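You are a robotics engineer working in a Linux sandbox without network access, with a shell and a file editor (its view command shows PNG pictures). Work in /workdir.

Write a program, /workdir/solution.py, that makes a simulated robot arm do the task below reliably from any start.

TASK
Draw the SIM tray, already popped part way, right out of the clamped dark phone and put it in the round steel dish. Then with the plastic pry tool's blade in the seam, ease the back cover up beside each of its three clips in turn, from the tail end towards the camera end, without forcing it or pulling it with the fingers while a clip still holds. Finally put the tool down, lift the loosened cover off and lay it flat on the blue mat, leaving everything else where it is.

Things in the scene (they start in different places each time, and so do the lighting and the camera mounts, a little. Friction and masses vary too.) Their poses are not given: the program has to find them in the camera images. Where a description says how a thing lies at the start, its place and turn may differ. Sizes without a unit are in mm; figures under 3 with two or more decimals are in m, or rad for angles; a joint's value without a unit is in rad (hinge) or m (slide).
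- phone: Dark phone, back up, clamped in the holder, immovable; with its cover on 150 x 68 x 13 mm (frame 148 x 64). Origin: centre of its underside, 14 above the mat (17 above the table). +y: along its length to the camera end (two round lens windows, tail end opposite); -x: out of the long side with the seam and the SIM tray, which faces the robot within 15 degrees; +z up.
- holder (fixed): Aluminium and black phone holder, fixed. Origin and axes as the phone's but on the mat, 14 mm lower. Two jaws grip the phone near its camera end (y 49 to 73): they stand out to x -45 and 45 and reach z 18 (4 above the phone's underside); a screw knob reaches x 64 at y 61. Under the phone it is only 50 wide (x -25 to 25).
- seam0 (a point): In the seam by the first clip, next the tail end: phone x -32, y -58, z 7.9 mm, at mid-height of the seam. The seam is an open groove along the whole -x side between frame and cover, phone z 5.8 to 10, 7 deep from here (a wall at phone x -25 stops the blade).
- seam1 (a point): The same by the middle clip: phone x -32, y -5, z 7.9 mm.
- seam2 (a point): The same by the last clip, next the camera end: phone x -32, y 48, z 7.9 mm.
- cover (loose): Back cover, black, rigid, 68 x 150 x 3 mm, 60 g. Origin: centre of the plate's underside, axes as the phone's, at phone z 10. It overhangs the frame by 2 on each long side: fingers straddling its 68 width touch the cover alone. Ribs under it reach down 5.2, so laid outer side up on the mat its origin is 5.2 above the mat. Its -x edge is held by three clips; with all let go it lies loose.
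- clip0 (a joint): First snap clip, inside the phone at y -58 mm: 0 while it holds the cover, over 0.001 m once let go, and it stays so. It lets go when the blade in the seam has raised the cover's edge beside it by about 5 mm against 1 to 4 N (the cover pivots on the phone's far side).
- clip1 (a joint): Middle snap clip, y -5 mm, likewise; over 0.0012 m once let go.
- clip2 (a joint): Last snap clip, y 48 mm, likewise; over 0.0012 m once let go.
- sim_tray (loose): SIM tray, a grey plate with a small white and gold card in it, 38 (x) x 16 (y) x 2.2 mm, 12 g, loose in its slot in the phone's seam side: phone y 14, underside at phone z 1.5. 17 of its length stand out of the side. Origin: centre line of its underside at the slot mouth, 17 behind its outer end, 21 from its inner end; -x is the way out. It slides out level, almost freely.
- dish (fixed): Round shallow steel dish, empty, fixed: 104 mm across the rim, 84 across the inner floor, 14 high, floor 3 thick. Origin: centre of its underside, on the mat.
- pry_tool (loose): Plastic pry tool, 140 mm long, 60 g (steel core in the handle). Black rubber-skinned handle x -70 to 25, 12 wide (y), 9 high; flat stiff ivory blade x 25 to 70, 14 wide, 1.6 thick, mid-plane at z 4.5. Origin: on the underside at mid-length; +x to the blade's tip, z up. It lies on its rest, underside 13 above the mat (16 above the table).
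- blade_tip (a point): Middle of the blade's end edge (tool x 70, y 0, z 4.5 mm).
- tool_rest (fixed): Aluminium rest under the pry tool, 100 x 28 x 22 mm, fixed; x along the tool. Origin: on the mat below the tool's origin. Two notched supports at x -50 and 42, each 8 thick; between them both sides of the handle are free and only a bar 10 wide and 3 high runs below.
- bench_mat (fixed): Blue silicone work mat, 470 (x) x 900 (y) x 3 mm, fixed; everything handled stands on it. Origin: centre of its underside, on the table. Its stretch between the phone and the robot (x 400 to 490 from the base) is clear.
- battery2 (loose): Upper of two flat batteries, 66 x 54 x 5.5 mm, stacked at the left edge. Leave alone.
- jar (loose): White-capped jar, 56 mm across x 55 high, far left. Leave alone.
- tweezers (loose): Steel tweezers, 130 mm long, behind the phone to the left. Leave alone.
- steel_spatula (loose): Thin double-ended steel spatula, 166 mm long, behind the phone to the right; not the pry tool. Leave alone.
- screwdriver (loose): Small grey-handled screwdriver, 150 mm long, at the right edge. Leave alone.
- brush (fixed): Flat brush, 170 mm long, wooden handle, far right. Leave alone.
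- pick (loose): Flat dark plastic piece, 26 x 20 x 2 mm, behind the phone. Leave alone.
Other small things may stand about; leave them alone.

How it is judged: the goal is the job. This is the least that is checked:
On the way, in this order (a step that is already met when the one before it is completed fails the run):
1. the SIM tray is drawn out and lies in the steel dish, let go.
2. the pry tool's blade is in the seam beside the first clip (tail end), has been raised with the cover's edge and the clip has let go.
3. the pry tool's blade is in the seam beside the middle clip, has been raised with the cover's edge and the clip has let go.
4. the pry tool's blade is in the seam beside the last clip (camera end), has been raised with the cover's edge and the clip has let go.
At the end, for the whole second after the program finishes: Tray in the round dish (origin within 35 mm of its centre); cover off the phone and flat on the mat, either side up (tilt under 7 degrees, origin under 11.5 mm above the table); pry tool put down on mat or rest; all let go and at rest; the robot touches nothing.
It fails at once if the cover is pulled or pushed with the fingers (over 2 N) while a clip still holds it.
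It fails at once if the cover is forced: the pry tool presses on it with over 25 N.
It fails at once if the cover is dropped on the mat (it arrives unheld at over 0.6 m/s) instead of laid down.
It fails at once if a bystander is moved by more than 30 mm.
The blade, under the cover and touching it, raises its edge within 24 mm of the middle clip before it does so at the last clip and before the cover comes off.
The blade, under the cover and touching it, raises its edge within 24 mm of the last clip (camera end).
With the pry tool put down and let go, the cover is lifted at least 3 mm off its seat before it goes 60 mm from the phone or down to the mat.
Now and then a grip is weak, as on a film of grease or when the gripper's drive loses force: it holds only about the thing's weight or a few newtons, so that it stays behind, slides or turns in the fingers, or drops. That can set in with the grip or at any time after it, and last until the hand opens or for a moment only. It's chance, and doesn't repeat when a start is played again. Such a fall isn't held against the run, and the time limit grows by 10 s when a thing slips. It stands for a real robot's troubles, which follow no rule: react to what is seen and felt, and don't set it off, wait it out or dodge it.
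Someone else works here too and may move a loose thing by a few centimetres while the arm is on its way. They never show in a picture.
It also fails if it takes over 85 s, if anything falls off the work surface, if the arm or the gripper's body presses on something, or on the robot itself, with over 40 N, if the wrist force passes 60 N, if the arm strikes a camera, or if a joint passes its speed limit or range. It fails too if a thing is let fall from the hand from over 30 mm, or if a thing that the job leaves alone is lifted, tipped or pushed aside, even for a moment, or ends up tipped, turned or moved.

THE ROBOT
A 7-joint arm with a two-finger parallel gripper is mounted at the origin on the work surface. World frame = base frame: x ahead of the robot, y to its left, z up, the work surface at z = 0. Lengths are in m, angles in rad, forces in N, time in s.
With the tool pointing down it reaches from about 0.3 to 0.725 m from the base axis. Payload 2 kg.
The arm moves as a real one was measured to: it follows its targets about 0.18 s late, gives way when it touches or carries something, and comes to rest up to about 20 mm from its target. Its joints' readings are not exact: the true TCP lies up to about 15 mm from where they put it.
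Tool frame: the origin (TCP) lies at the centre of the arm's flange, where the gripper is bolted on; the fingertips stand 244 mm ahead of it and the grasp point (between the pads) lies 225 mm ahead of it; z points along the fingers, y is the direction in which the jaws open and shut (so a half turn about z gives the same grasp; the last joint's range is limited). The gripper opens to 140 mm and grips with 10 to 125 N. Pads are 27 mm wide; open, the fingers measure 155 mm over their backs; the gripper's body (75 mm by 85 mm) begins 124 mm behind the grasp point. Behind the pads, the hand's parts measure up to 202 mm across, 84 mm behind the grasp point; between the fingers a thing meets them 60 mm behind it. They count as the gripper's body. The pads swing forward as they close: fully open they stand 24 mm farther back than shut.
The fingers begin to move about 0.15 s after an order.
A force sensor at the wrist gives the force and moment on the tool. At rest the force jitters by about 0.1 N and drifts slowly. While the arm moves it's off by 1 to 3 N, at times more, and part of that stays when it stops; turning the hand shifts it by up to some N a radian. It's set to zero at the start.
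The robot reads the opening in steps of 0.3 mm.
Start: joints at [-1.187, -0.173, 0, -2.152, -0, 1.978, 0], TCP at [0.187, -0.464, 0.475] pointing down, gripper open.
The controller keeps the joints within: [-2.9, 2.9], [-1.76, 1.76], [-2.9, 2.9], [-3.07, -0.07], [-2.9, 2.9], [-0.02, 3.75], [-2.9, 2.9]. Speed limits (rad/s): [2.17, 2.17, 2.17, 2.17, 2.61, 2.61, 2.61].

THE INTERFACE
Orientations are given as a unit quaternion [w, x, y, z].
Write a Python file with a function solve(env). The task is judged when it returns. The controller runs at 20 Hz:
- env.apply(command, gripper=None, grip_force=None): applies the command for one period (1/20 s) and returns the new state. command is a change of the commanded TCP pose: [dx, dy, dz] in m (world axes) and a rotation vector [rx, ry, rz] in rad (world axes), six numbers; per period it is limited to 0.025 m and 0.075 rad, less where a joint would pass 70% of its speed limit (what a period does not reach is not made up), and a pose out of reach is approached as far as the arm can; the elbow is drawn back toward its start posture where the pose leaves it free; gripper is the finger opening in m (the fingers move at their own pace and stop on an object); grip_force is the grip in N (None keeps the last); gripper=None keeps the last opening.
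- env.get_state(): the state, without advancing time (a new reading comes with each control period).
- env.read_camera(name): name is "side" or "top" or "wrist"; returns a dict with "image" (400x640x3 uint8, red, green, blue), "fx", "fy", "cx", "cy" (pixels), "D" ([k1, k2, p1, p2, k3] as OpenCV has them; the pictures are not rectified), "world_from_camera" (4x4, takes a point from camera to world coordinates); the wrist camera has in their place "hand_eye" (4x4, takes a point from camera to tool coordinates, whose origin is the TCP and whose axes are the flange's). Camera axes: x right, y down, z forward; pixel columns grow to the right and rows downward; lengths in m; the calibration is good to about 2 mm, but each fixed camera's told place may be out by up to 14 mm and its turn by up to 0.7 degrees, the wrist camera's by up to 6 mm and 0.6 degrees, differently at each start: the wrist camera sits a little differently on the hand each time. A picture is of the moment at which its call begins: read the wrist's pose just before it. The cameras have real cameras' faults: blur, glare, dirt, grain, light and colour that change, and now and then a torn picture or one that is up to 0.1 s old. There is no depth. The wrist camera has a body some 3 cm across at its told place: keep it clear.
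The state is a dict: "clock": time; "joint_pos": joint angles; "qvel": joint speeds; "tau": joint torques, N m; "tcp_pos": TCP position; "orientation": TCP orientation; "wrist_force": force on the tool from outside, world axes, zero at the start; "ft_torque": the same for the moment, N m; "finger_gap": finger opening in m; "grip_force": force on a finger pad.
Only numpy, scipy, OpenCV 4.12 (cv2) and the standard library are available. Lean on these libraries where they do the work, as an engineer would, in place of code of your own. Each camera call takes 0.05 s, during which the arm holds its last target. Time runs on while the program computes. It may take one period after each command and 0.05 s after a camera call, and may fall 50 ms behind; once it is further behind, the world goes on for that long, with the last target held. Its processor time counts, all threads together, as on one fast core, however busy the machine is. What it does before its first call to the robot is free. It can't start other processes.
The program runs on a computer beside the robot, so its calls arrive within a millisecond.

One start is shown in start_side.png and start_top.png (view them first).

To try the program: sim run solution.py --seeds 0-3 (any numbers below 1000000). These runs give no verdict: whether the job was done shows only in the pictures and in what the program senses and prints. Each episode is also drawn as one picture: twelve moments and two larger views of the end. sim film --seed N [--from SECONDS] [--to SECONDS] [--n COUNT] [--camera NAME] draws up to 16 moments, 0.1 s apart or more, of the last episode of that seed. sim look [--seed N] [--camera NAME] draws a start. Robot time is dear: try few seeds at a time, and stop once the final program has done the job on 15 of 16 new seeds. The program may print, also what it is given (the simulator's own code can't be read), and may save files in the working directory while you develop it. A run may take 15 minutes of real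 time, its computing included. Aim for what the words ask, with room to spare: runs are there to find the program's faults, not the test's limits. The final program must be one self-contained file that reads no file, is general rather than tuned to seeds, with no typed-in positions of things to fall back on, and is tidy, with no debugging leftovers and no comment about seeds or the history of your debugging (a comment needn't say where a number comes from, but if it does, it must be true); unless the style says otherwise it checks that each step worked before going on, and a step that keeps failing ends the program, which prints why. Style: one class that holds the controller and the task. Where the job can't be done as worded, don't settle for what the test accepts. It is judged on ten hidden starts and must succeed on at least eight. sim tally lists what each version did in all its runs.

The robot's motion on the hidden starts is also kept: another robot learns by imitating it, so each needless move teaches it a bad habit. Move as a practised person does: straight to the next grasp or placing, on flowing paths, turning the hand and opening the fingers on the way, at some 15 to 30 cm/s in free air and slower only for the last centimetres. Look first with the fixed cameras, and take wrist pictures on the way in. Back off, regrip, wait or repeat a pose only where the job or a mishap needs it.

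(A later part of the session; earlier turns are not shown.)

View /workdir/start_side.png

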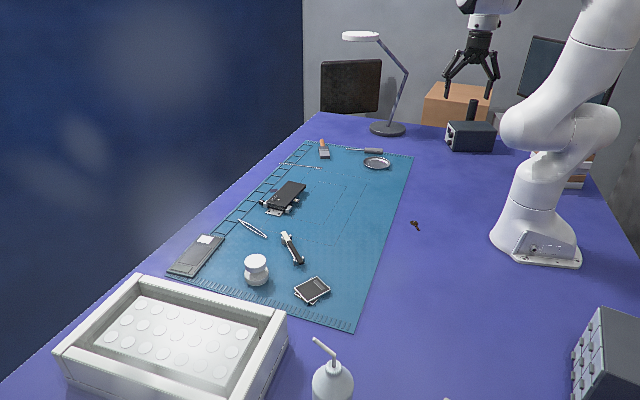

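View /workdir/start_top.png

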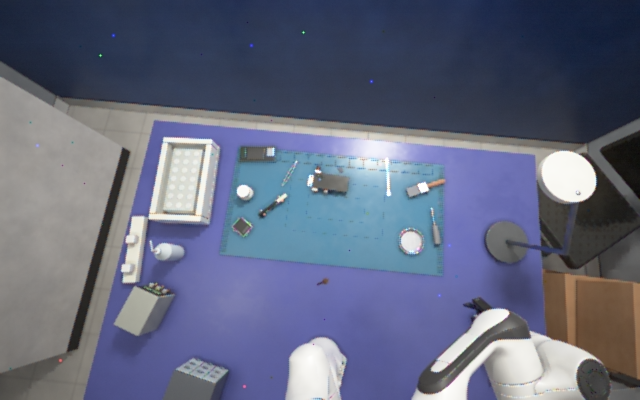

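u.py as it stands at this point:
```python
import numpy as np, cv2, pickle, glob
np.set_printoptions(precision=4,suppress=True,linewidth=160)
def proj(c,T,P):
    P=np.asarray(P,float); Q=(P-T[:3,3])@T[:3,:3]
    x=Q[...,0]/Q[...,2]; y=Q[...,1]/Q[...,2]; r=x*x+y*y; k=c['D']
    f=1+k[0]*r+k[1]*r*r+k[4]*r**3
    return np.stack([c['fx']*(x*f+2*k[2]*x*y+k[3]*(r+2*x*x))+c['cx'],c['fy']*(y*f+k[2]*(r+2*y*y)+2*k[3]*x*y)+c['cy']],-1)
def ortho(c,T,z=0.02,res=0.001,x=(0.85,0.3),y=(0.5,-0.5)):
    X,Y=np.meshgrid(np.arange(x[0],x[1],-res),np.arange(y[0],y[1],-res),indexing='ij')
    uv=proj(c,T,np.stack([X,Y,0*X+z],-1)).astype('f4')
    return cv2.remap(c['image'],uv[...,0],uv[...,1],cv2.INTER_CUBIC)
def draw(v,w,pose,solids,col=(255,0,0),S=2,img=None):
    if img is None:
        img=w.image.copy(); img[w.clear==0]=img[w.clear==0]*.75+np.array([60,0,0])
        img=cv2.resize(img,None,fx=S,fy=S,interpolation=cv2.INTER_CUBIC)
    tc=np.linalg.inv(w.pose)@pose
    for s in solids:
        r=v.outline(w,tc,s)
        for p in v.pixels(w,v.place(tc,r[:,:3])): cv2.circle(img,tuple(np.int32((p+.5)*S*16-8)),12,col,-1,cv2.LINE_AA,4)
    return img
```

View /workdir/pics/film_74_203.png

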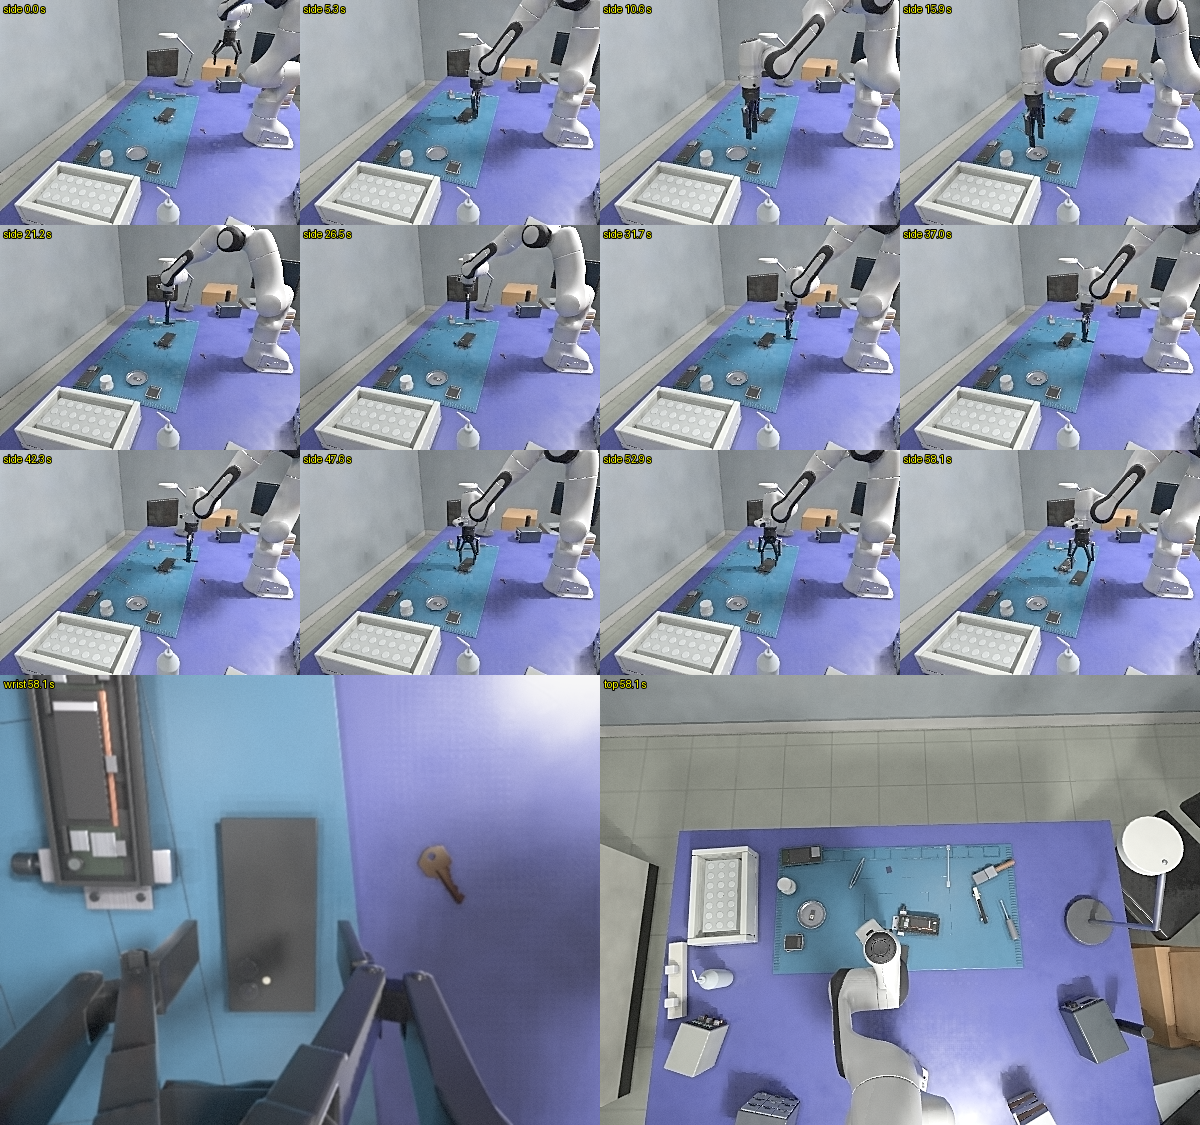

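```bash
cd /workdir && python3 - <<'E'
from u import *
for f,a,b in(('r203',22.5,23.4),('cd6',23.7,24.0),('r2',34.8,35.6)):
  log,pics=pickle.load(open('d/%s.pkl'%f,'rb'));print(f)
  for l in log:
    s=l[0]
    if a<s['clock']<b: print(round(s['clock'],2),np.round(s['wrist_force'],1),np.round(s['ft_torque'],2),round(s['finger_gap']*1e3,1),round(s['grip_force'],1))
E
```

```text
r203
22.55 [-0.7  0.6 -0.7] [ 0.04  0.13 -0.01] 8.9 48.7
22.6 [-0.2  1.3 -0.7] [0.04 0.11 0.  ] 8.9 48.7
22.65 [-1.4  1.8  0.1] [ 0.06  0.11 -0.01] 8.9 48.7
22.7 [ 0.2  0.8 -0.8] [-0.01  0.05 -0.  ] 8.9 48.7
22.75 [-0.2  0.   0.2] [-0.02  0.07 -0.01] 8.9 48.7
22.8 [ 0.  -0.   0.3] [-0.03  0.05 -0.01] 11.2 15.5
22.85 [-0.1 -0.2 -0. ] [-0.02 -0.01 -0.01] 11.7 6.7
22.9 [-0.7  0.1 -0.8] [-0.06 -0.04  0.01] 11.7 5.7
22.95 [ 0.8  0.4 -0.7] [-0.08 -0.07 -0.01] 8.4 53.0
23.0 [ 0.2 -0.1 -1.7] [-0.03  0.06 -0.  ] 8.4 52.7
23.05 [-0.4  0.2 -2.6] [-0.01  0.12  0.  ] 8.4 52.7
23.1 [-0.4 -0.2 -1.9] [-0.04  0.05 -0.  ] 8.4 52.7
23.15 [ 0.6 -0.  -0.9] [-0.06 -0.01  0.  ] 8.4 52.7
23.2 [-0.1 -0.5 -1.1] [-0.09 -0.05 -0.01] 8.4 52.8
23.25 [-0.   0.2 -1.1] [-0.09 -0.05 -0.01] 8.4 52.8
23.3 [ 0.5 -0.3 -0.4] [-0.06 -0.03  0.  ] 8.4 52.8
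23.35 [-0.3 -0.2  0.1] [-0.03  0.02 -0.  ] 8.4 52.8
cd6
23.73 [-1.1 -0.4 -1.2] [-0.1   0.1  -0.02] 8.9 48.7
23.78 [-1. -0. -1.] [-0.11  0.1  -0.02] 8.9 48.4
23.83 [-1.   0.3 -0.8] [-0.08  0.02 -0.02] 11.4 10.5
23.88 [-0.7  0.2 -0.6] [-0.08  0.01 -0.01] 8.4 53.4
23.93 [-0.2 -0.2 -0.3] [-0.11 -0.05 -0.01] 8.4 52.7
23.98 [ 0.1  0.  -0.7] [-0.09 -0.05 -0.01] 8.4 52.7
r2
34.82 [-0.2 -0.1 -0.2] [-0.18 -0.18  0.  ] 66.7 20.9
34.87 [-0.2  0.  -0.2] [-0.08 -0.17 -0.01] 66.7 20.9
34.92 [ 1.4 -0.5 -1.5] [-0.43 -0.76 -0.09] 66.7 20.9
34.97 [ 0.5  0.  -1.1] [-0.22 -0.44 -0.06] 66.7 20.9
35.02 [-0.4  0.  -1.2] [-0.18 -0.16 -0.01] 66.7 20.9
35.07 [-0.3 -0.  -1.2] [-0.18 -0.15  0.01] 66.7 20.9
35.12 [-0.1  0.2 -1.3] [-0.14 -0.23 -0.02] 67.5 9.0
35.17 [-0.3  0.3 -1.2] [-0.15 -0.13 -0.  ] 67.5 6.3
35.22 [ 0.4 -0.4 -0.7] [-0.13 -0.11 -0.01] 66.1 23.9
35.27 [ 0.1  0.3 -1.3] [ 0.03 -0.14 -0.02] 66.1 23.9
35.32 [-0.4  0.2 -0.4] [-0.13 -0.    0.01] 66.1 24.0
35.37 [-0.2  0.4 -0.7] [-0.13 -0.11 -0.  ] 66.1 24.0
35.42 [-0.6  0.3 -0.5] [-0.15 -0.09  0.  ] 66.1 24.0
35.47 [-0.5  0.5 -0.6] [-0.15 -0.15 -0.  ] 66.1 24.0
35.52 [-0.5  0.5 -0.5] [-0.16 -0.13 -0.  ] 66.1 24.0
35.57 [-0.5  0.3  0.5] [-0.16 -0.14 -0.02] 66.1 24.2
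```

```bash
cd /workdir && awk 'length>120{print FILENAME": "FNR": "length}' solution.py; grep -n dbg solution.py; sim run solution.py --seeds 300-303
cat > ends.py <<'E'
import cv2,sys,glob,numpy as np
ims=[]
for s in sys.argv[1:]:
    f=sorted(glob.glob('pics/film_*_%s.png'%s),key=lambda f:int(f.split('_')[1]))[-1];im=cv2.imread(f)
    top=cv2.resize(im[790:1030,720:1080],(675,450),interpolation=cv2.INTER_CUBIC);side=cv2.resize(im[520:660,960:1160],(643,450),interpolation=cv2.INTER_CUBIC)
    r=np.hstack([im[675:,:600],top,side]);cv2.putText(r,s,(5,40),0,1,(0,255,255),2);ims.append(cv2.resize(r,None,fx=.8,fy=.8,interpolation=cv2.INTER_AREA))
cv2.imwrite('m.png',np.vstack(ims))
E
python3 ends.py 300 301 302 303
```

View /workdir/m.png

```text
seed 300: ran (38.8 s, 0.3 s of it while the program computed)
  peaks (forces smoothed over 0.04 s; joint_speed as a share of its limit): {'wrist_N': 3.01, 'joint_speed': 0.63}
  printed:
    Done in 37.5 s.
seed 301: ran (41.53 s, 0.28 s of it while the program computed)
  peaks (forces smoothed over 0.04 s; joint_speed as a share of its limit): {'wrist_N': 3.06, 'joint_speed': 0.41}
  printed:
    6.3 s, moving the tray: the grip on the tray went slack
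    Done in 40.2 s.
seed 302: ran (42.92 s, 0.27 s of it while the program computed)
  peaks (forces smoothed over 0.04 s; joint_speed as a share of its limit): {'wrist_N': 3.48, 'joint_speed': 0.6}
  printed:
    15.4 s, prying the cover: the grip on the pry tool went slack
    Done in 41.6 s.
seed 303: ran (39.46 s, 0.26 s of it while the program computed)
  peaks (forces smoothed over 0.04 s; joint_speed as a share of its limit): {'wrist_N': 2.94, 'joint_speed': 0.41}
  printed:
    Done in 38.2 s.
seed 300 drawn, picture: /workdir/pics/film_78_300.png
seed 301 drawn, picture: /workdir/pics/film_78_301.png
seed 302 drawn, picture: /workdir/pics/film_78_302.png
seed 303 drawn, picture: /workdir/pics/film_78_303.png
4 run
```

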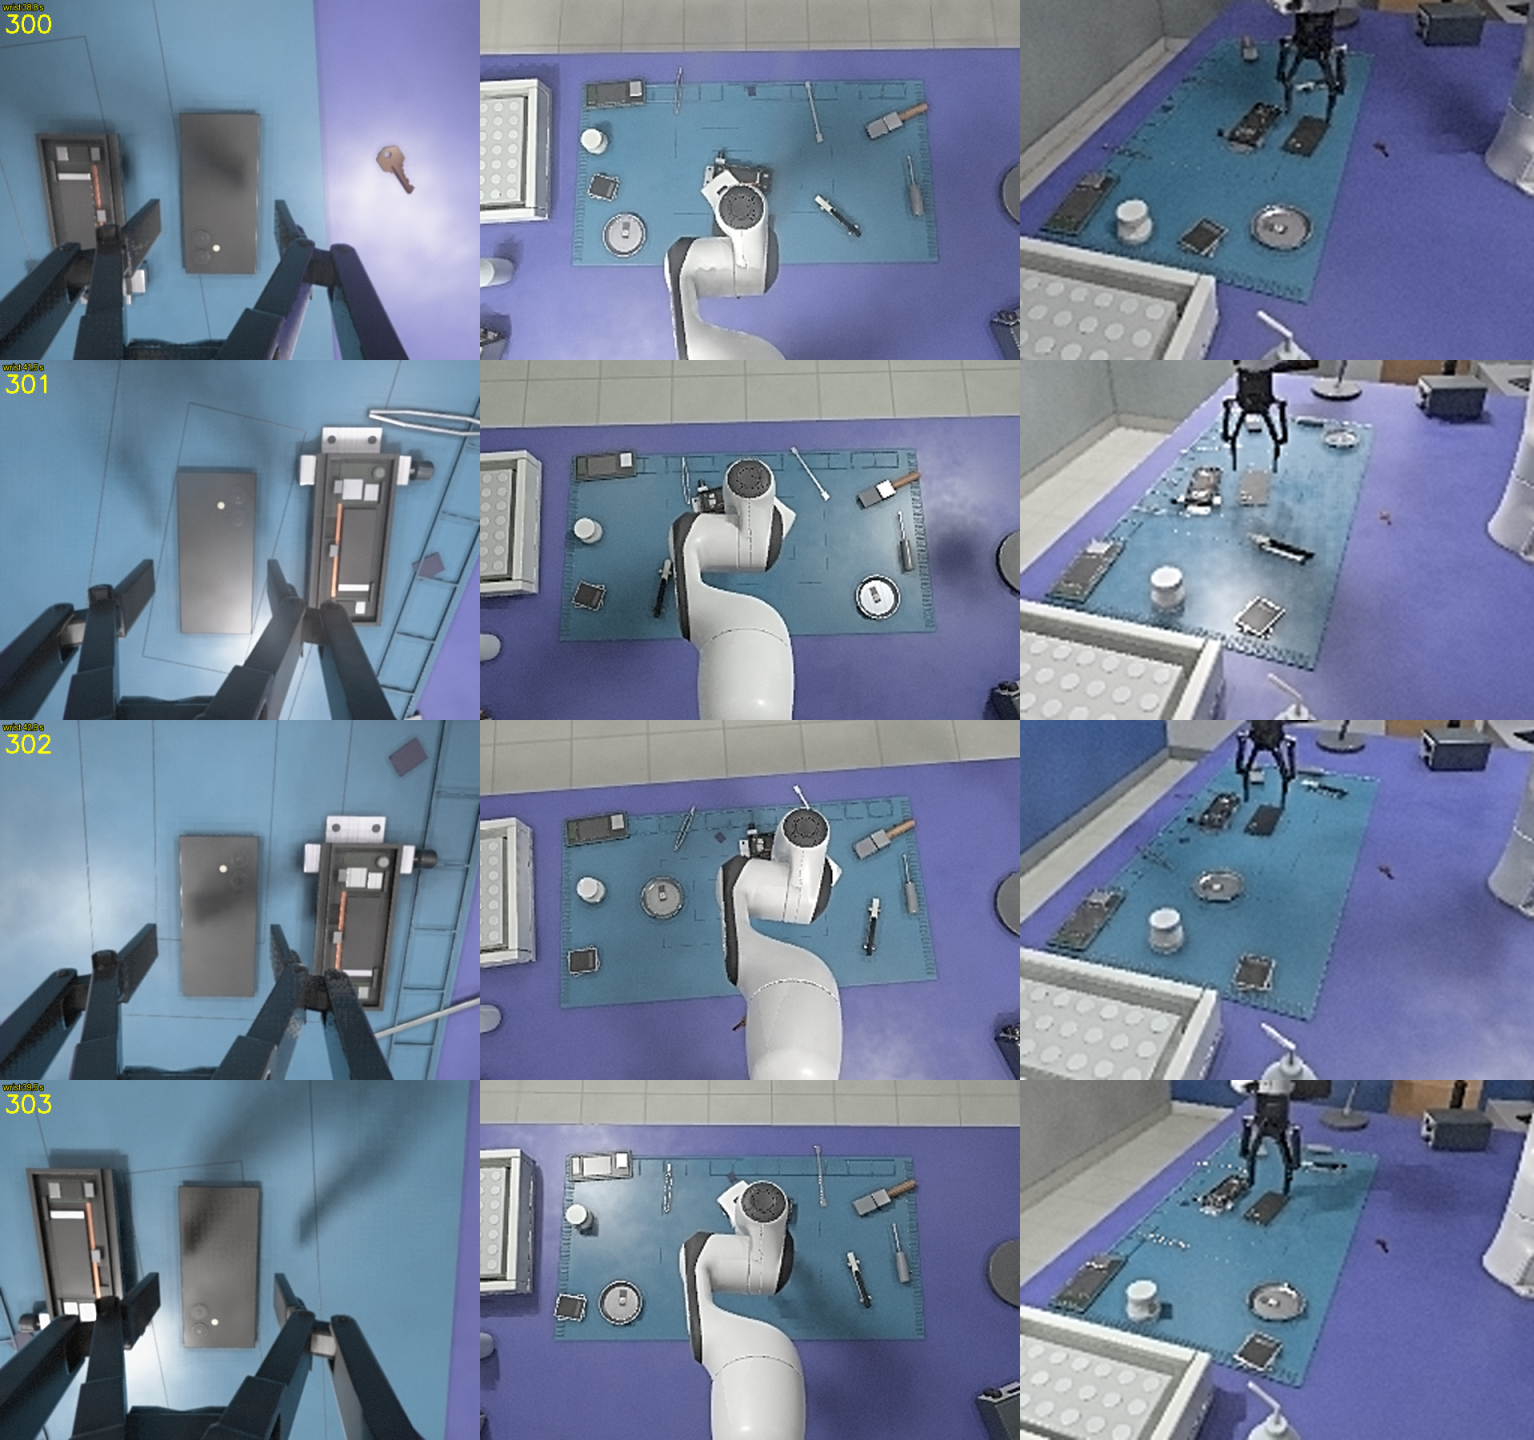

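```bash
cd /workdir && sim run solution.py --seeds 304-307 | grep -v drawn; python3 ends.py 304 305 306 307
```

View /workdir/m.png

```text
seed 304: ran (41.17 s, 0.27 s of it while the program computed)
  peaks (forces smoothed over 0.04 s; joint_speed as a share of its limit): {'wrist_N': 7.78, 'joint_speed': 0.54}
  printed:
    33.9 s, moving the cover: the grip on the cover went slack
    Done in 39.9 s.
seed 305: ran (40.39 s, 0.29 s of it while the program computed)
  peaks (forces smoothed over 0.04 s; joint_speed as a share of its limit): {'wrist_N': 3.12, 'joint_speed': 0.44}
  printed:
    Done in 39.1 s.
seed 306: ran (40.54 s, 0.29 s of it while the program computed)
  peaks (forces smoothed over 0.04 s; joint_speed as a share of its limit): {'wrist_N': 3.07, 'joint_speed': 0.61}
  printed:
    5.6 s, moving the tray: the grip on the tray went slack
    Done in 39.2 s.
seed 307: ran (41.12 s, 0.27 s of it while the program computed)
  peaks (forces smoothed over 0.04 s; joint_speed as a share of its limit): {'wrist_N': 3.17, 'joint_speed': 0.47}
  printed:
    Done in 39.8 s.
4 run
```

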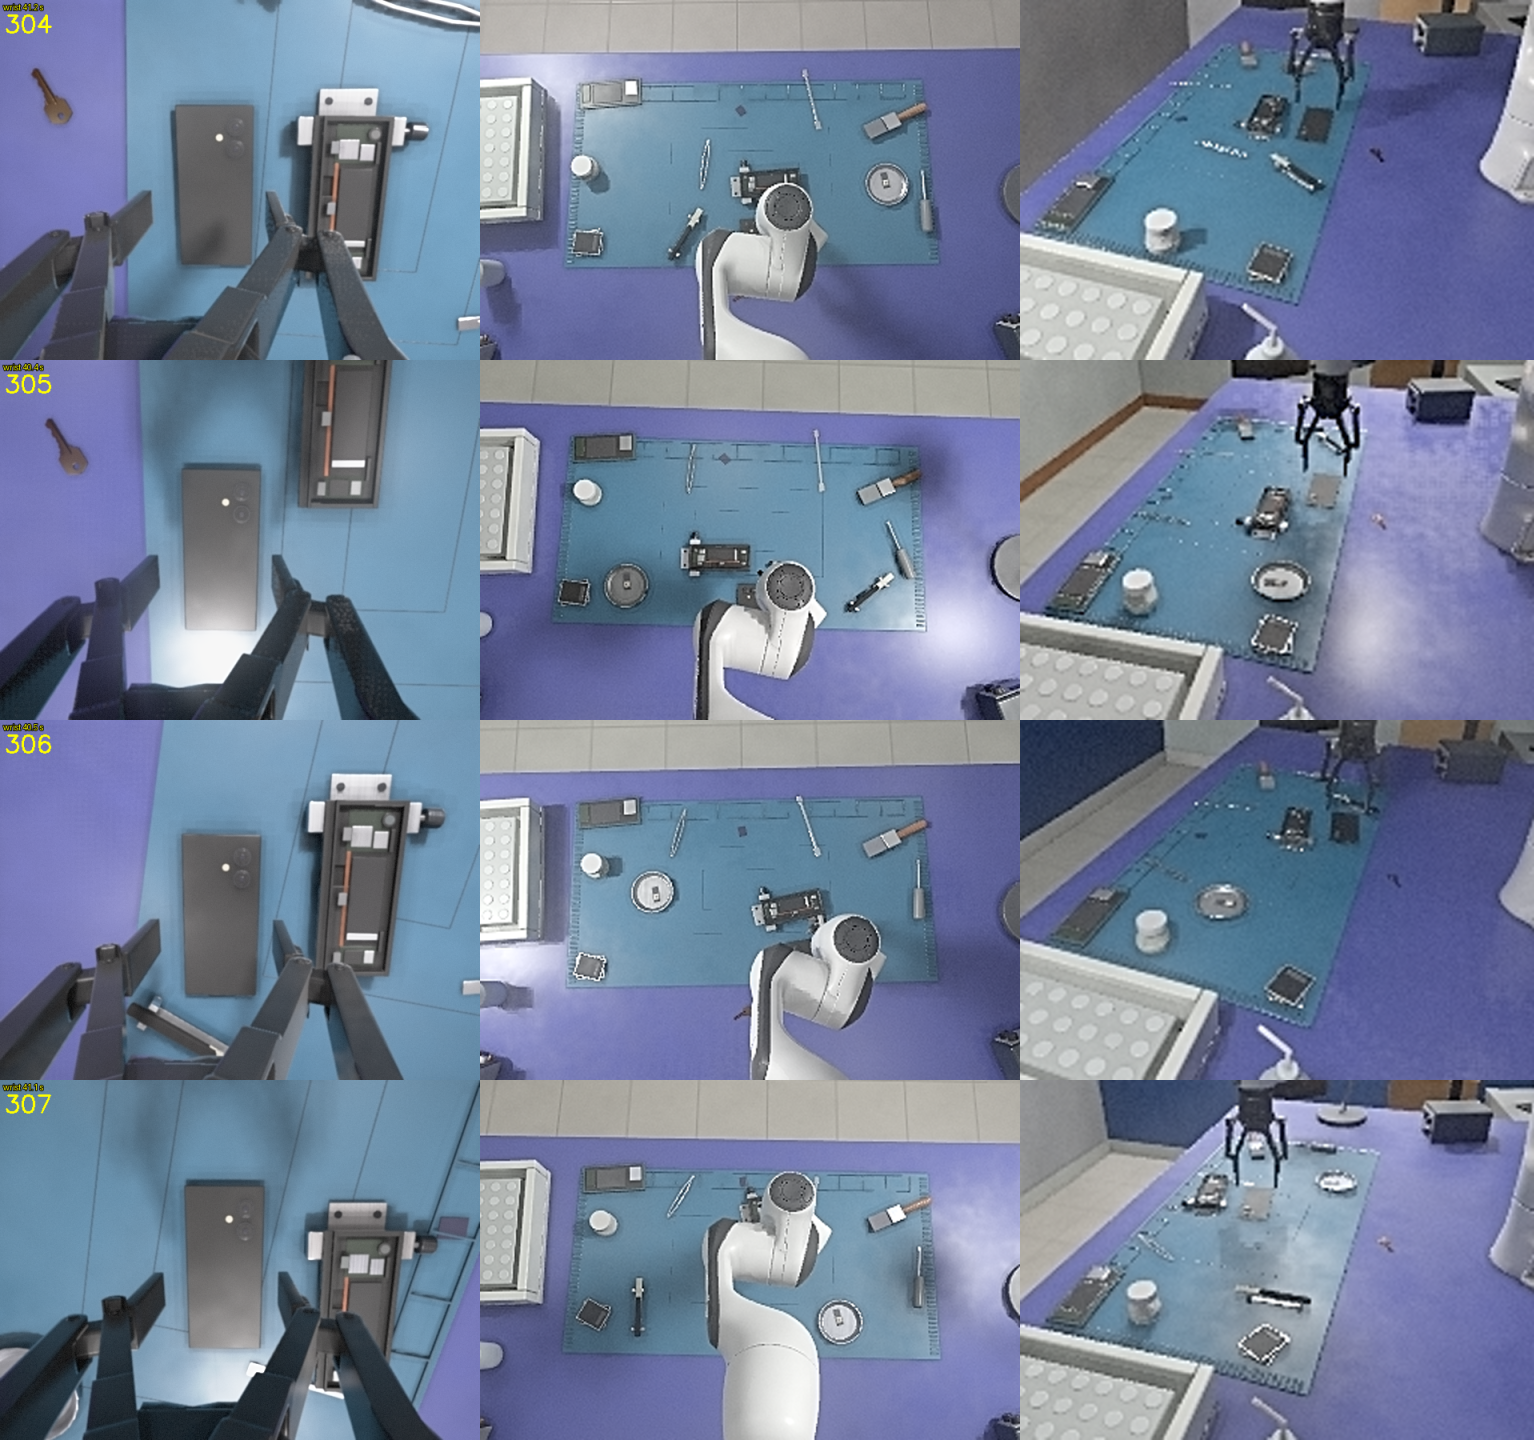

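```bash
cd /workdir && sim run solution.py --seeds 308-311 | grep -v drawn; python3 ends.py 308 309 310 311
```

View /workdir/m.png

```text
seed 308: ran (39.97 s, 0.22 s of it while the program computed)
  peaks (forces smoothed over 0.04 s; joint_speed as a share of its limit): {'wrist_N': 3.05, 'joint_speed': 0.58}
  printed:
    Done in 38.7 s.
seed 309: ran (40.03 s, 0.33 s of it while the program computed)
  peaks (forces smoothed over 0.04 s; joint_speed as a share of its limit): {'wrist_N': 2.5, 'joint_speed': 0.42}
  printed:
    Done in 38.7 s.
seed 310: ran (38.59 s, 0.14 s of it while the program computed)
  peaks (forces smoothed over 0.04 s; joint_speed as a share of its limit): {'wrist_N': 3.18, 'joint_speed': 0.36}
  printed:
    Done in 37.3 s.
seed 311: ran (41.76 s, 0.41 s of it while the program computed)
  peaks (forces smoothed over 0.04 s; joint_speed as a share of its limit): {'wrist_N': 2.83, 'joint_speed': 0.56}
  printed:
    Done in 40.5 s.
4 run
```

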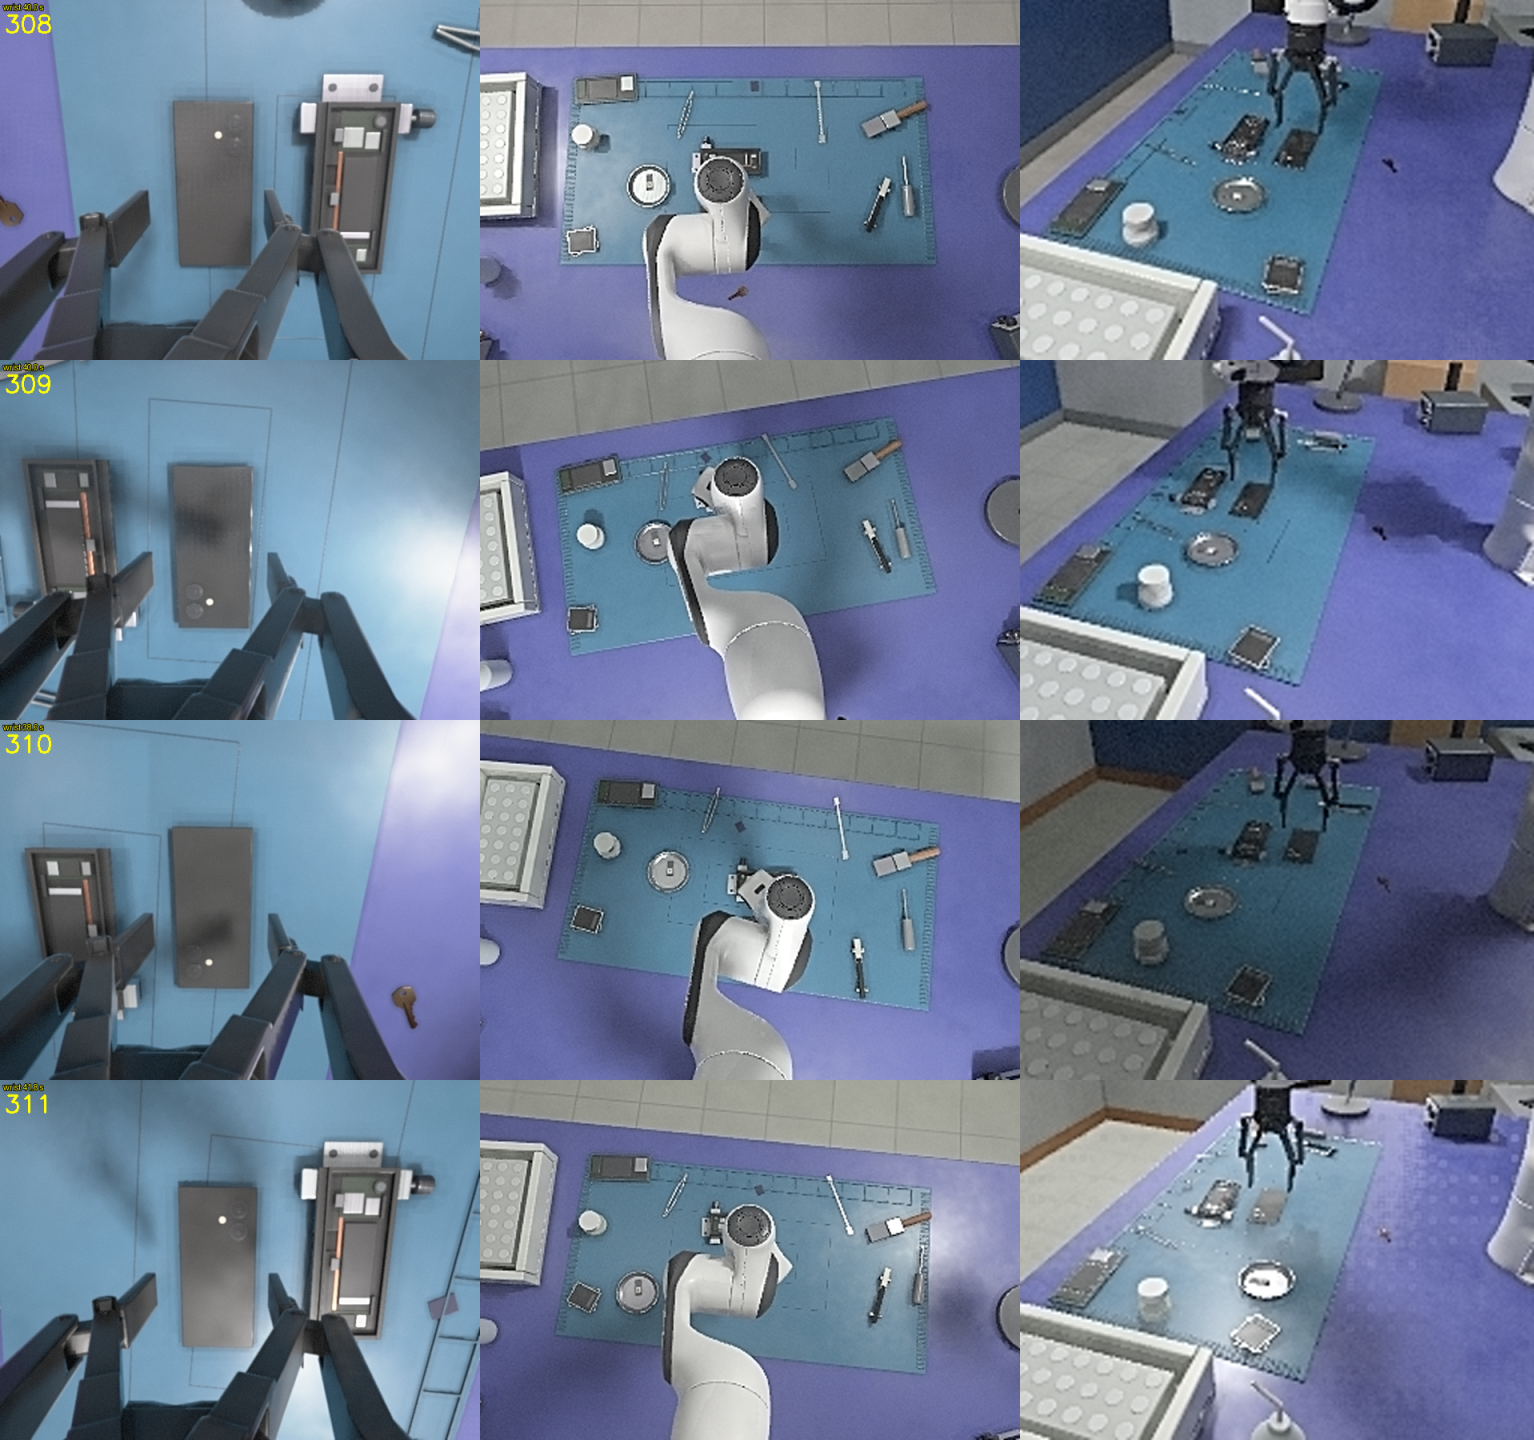

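```bash
cd /workdir && sim run solution.py --seeds 312-315 | grep -v drawn; python3 ends.py 312 313 314 315; sim tally | tail -7
```

View /workdir/m.png

```text
seed 312: ran (42.01 s, 0.21 s of it while the program computed)
  peaks (forces smoothed over 0.04 s; joint_speed as a share of its limit): {'wrist_N': 6.42, 'joint_speed': 0.62}
  printed:
    35.1 s, moving the cover: the grip on the cover went slack
    Done in 40.7 s.
seed 313: ran (47.33 s, 0.28 s of it while the program computed)
  peaks (forces smoothed over 0.04 s; joint_speed as a share of its limit): {'wrist_N': 3.69, 'joint_speed': 0.54}
  printed:
    15.9 s, prying the cover: the grip on the pry tool went slack
    19.7 s, prying the cover: the grip on the pry tool went slack
    Done in 46.0 s.
seed 314: ran (39.59 s, 0.29 s of it while the program computed)
  peaks (forces smoothed over 0.04 s; joint_speed as a share of its limit): {'wrist_N': 3.87, 'joint_speed': 0.39}
  printed:
    Done in 38.3 s.
seed 315: ran (45.61 s, 0.36 s of it while the program computed)
  peaks (forces smoothed over 0.04 s; joint_speed as a share of its limit): {'wrist_N': 3.35, 'joint_speed': 0.47}
  printed:
    6.5 s, moving the tray: the grip on the tray went slack
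    16.3 s, prying the cover: the grip on the pry tool went slack
    Done in 44.3 s.
4 run
version 18, dev.py: 1 runs, on seeds 12; peak wrist force 9 N, highest fall 3 mm, largest shift of a thing to be left alone 0 mm
version 19, dev.py: 1 runs, on seeds 6; peak wrist force 8 N, highest fall 8 mm, largest shift of a thing to be left alone 0 mm
version 20, dev.py: 1 runs, on seeds 2; peak wrist force 4 N, highest fall 5 mm, largest shift of a thing to be left alone 0 mm
version 21, solution.py: 4 runs, on seeds 200-203; peak wrist force 38 N, highest fall 9 mm, largest shift of a thing to be left alone 0 mm
version 22, dev.py: 1 runs, on seeds 201; peak wrist force 9 N, highest fall 7 mm, largest shift of a thing to be left alone 0 mm
version 23, dev.py: 1 runs, on seeds 203; peak wrist force 10 N, highest fall 12 mm, largest shift of a thing to be left alone 0 mm
version 24, solution.py as it stands: 16 runs, on seeds 300-315; peak wrist force 8 N, highest fall 2 mm, largest shift of a thing to be left alone 0 mm
```

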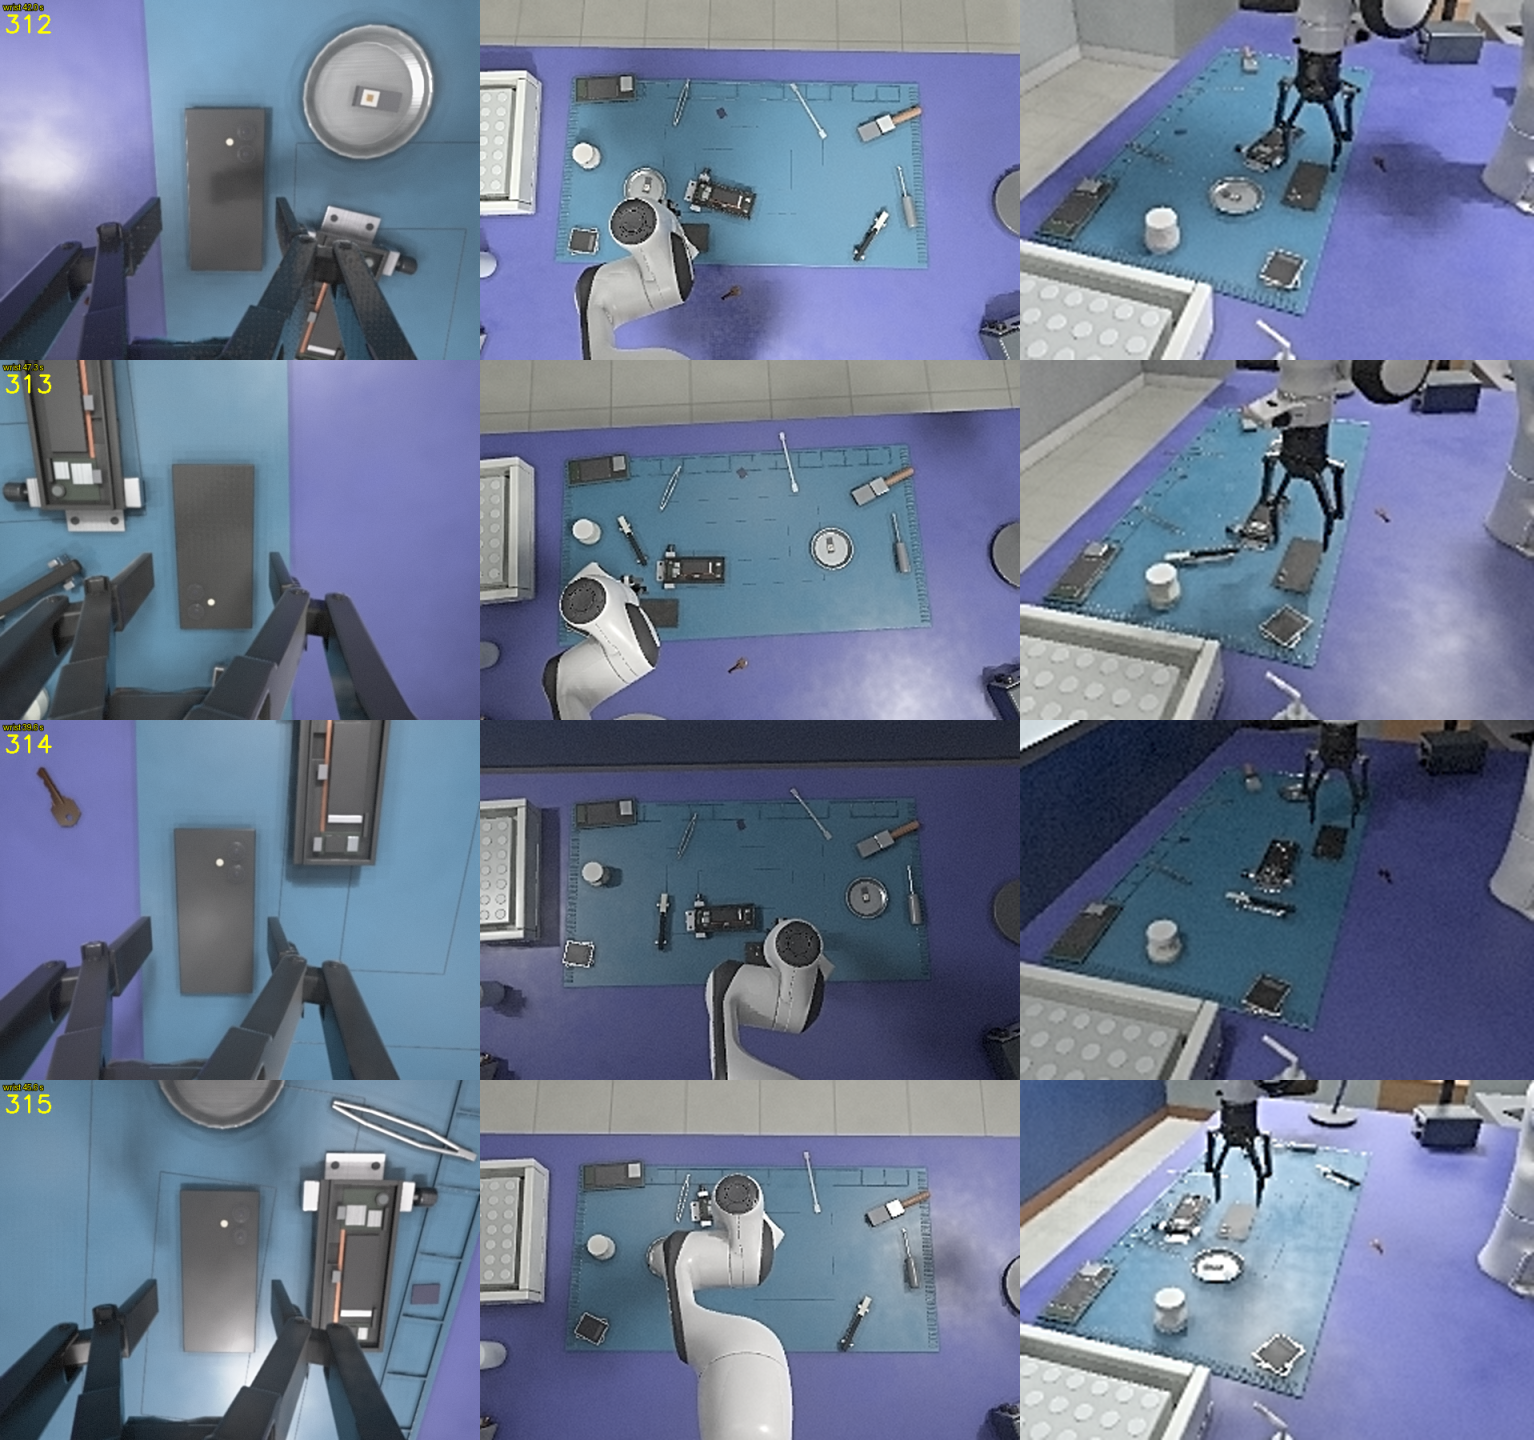

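```bash
cd /workdir && grep -n -i -E "seed|dbg|debug|pickle|open\(|TODO" solution.py; grep -n -E "^(import|from|class|def) |print\(" solution.py; sim tally | tail -1
```

```text
2:from itertools import product
3:from types import SimpleNamespace
5:import cv2
6:import numpy as np
7:from scipy.ndimage import gaussian_filter1d
8:from scipy.spatial.transform import Rotation
13:class PhoneOpener:
1067:                print(f"{self.now:.1f} s, {name}: {mishap}")
1068:        print(f"Stopped: {name} failed {tries} times.")
1076:            print(f"Done in {self.now:.1f} s.")
1079:def solve(env):
version 24, solution.py as it stands: 16 runs, on seeds 300-315; peak wrist force 8 N, highest fall 2 mm, largest shift of a thing to be left alone 0 mm
```

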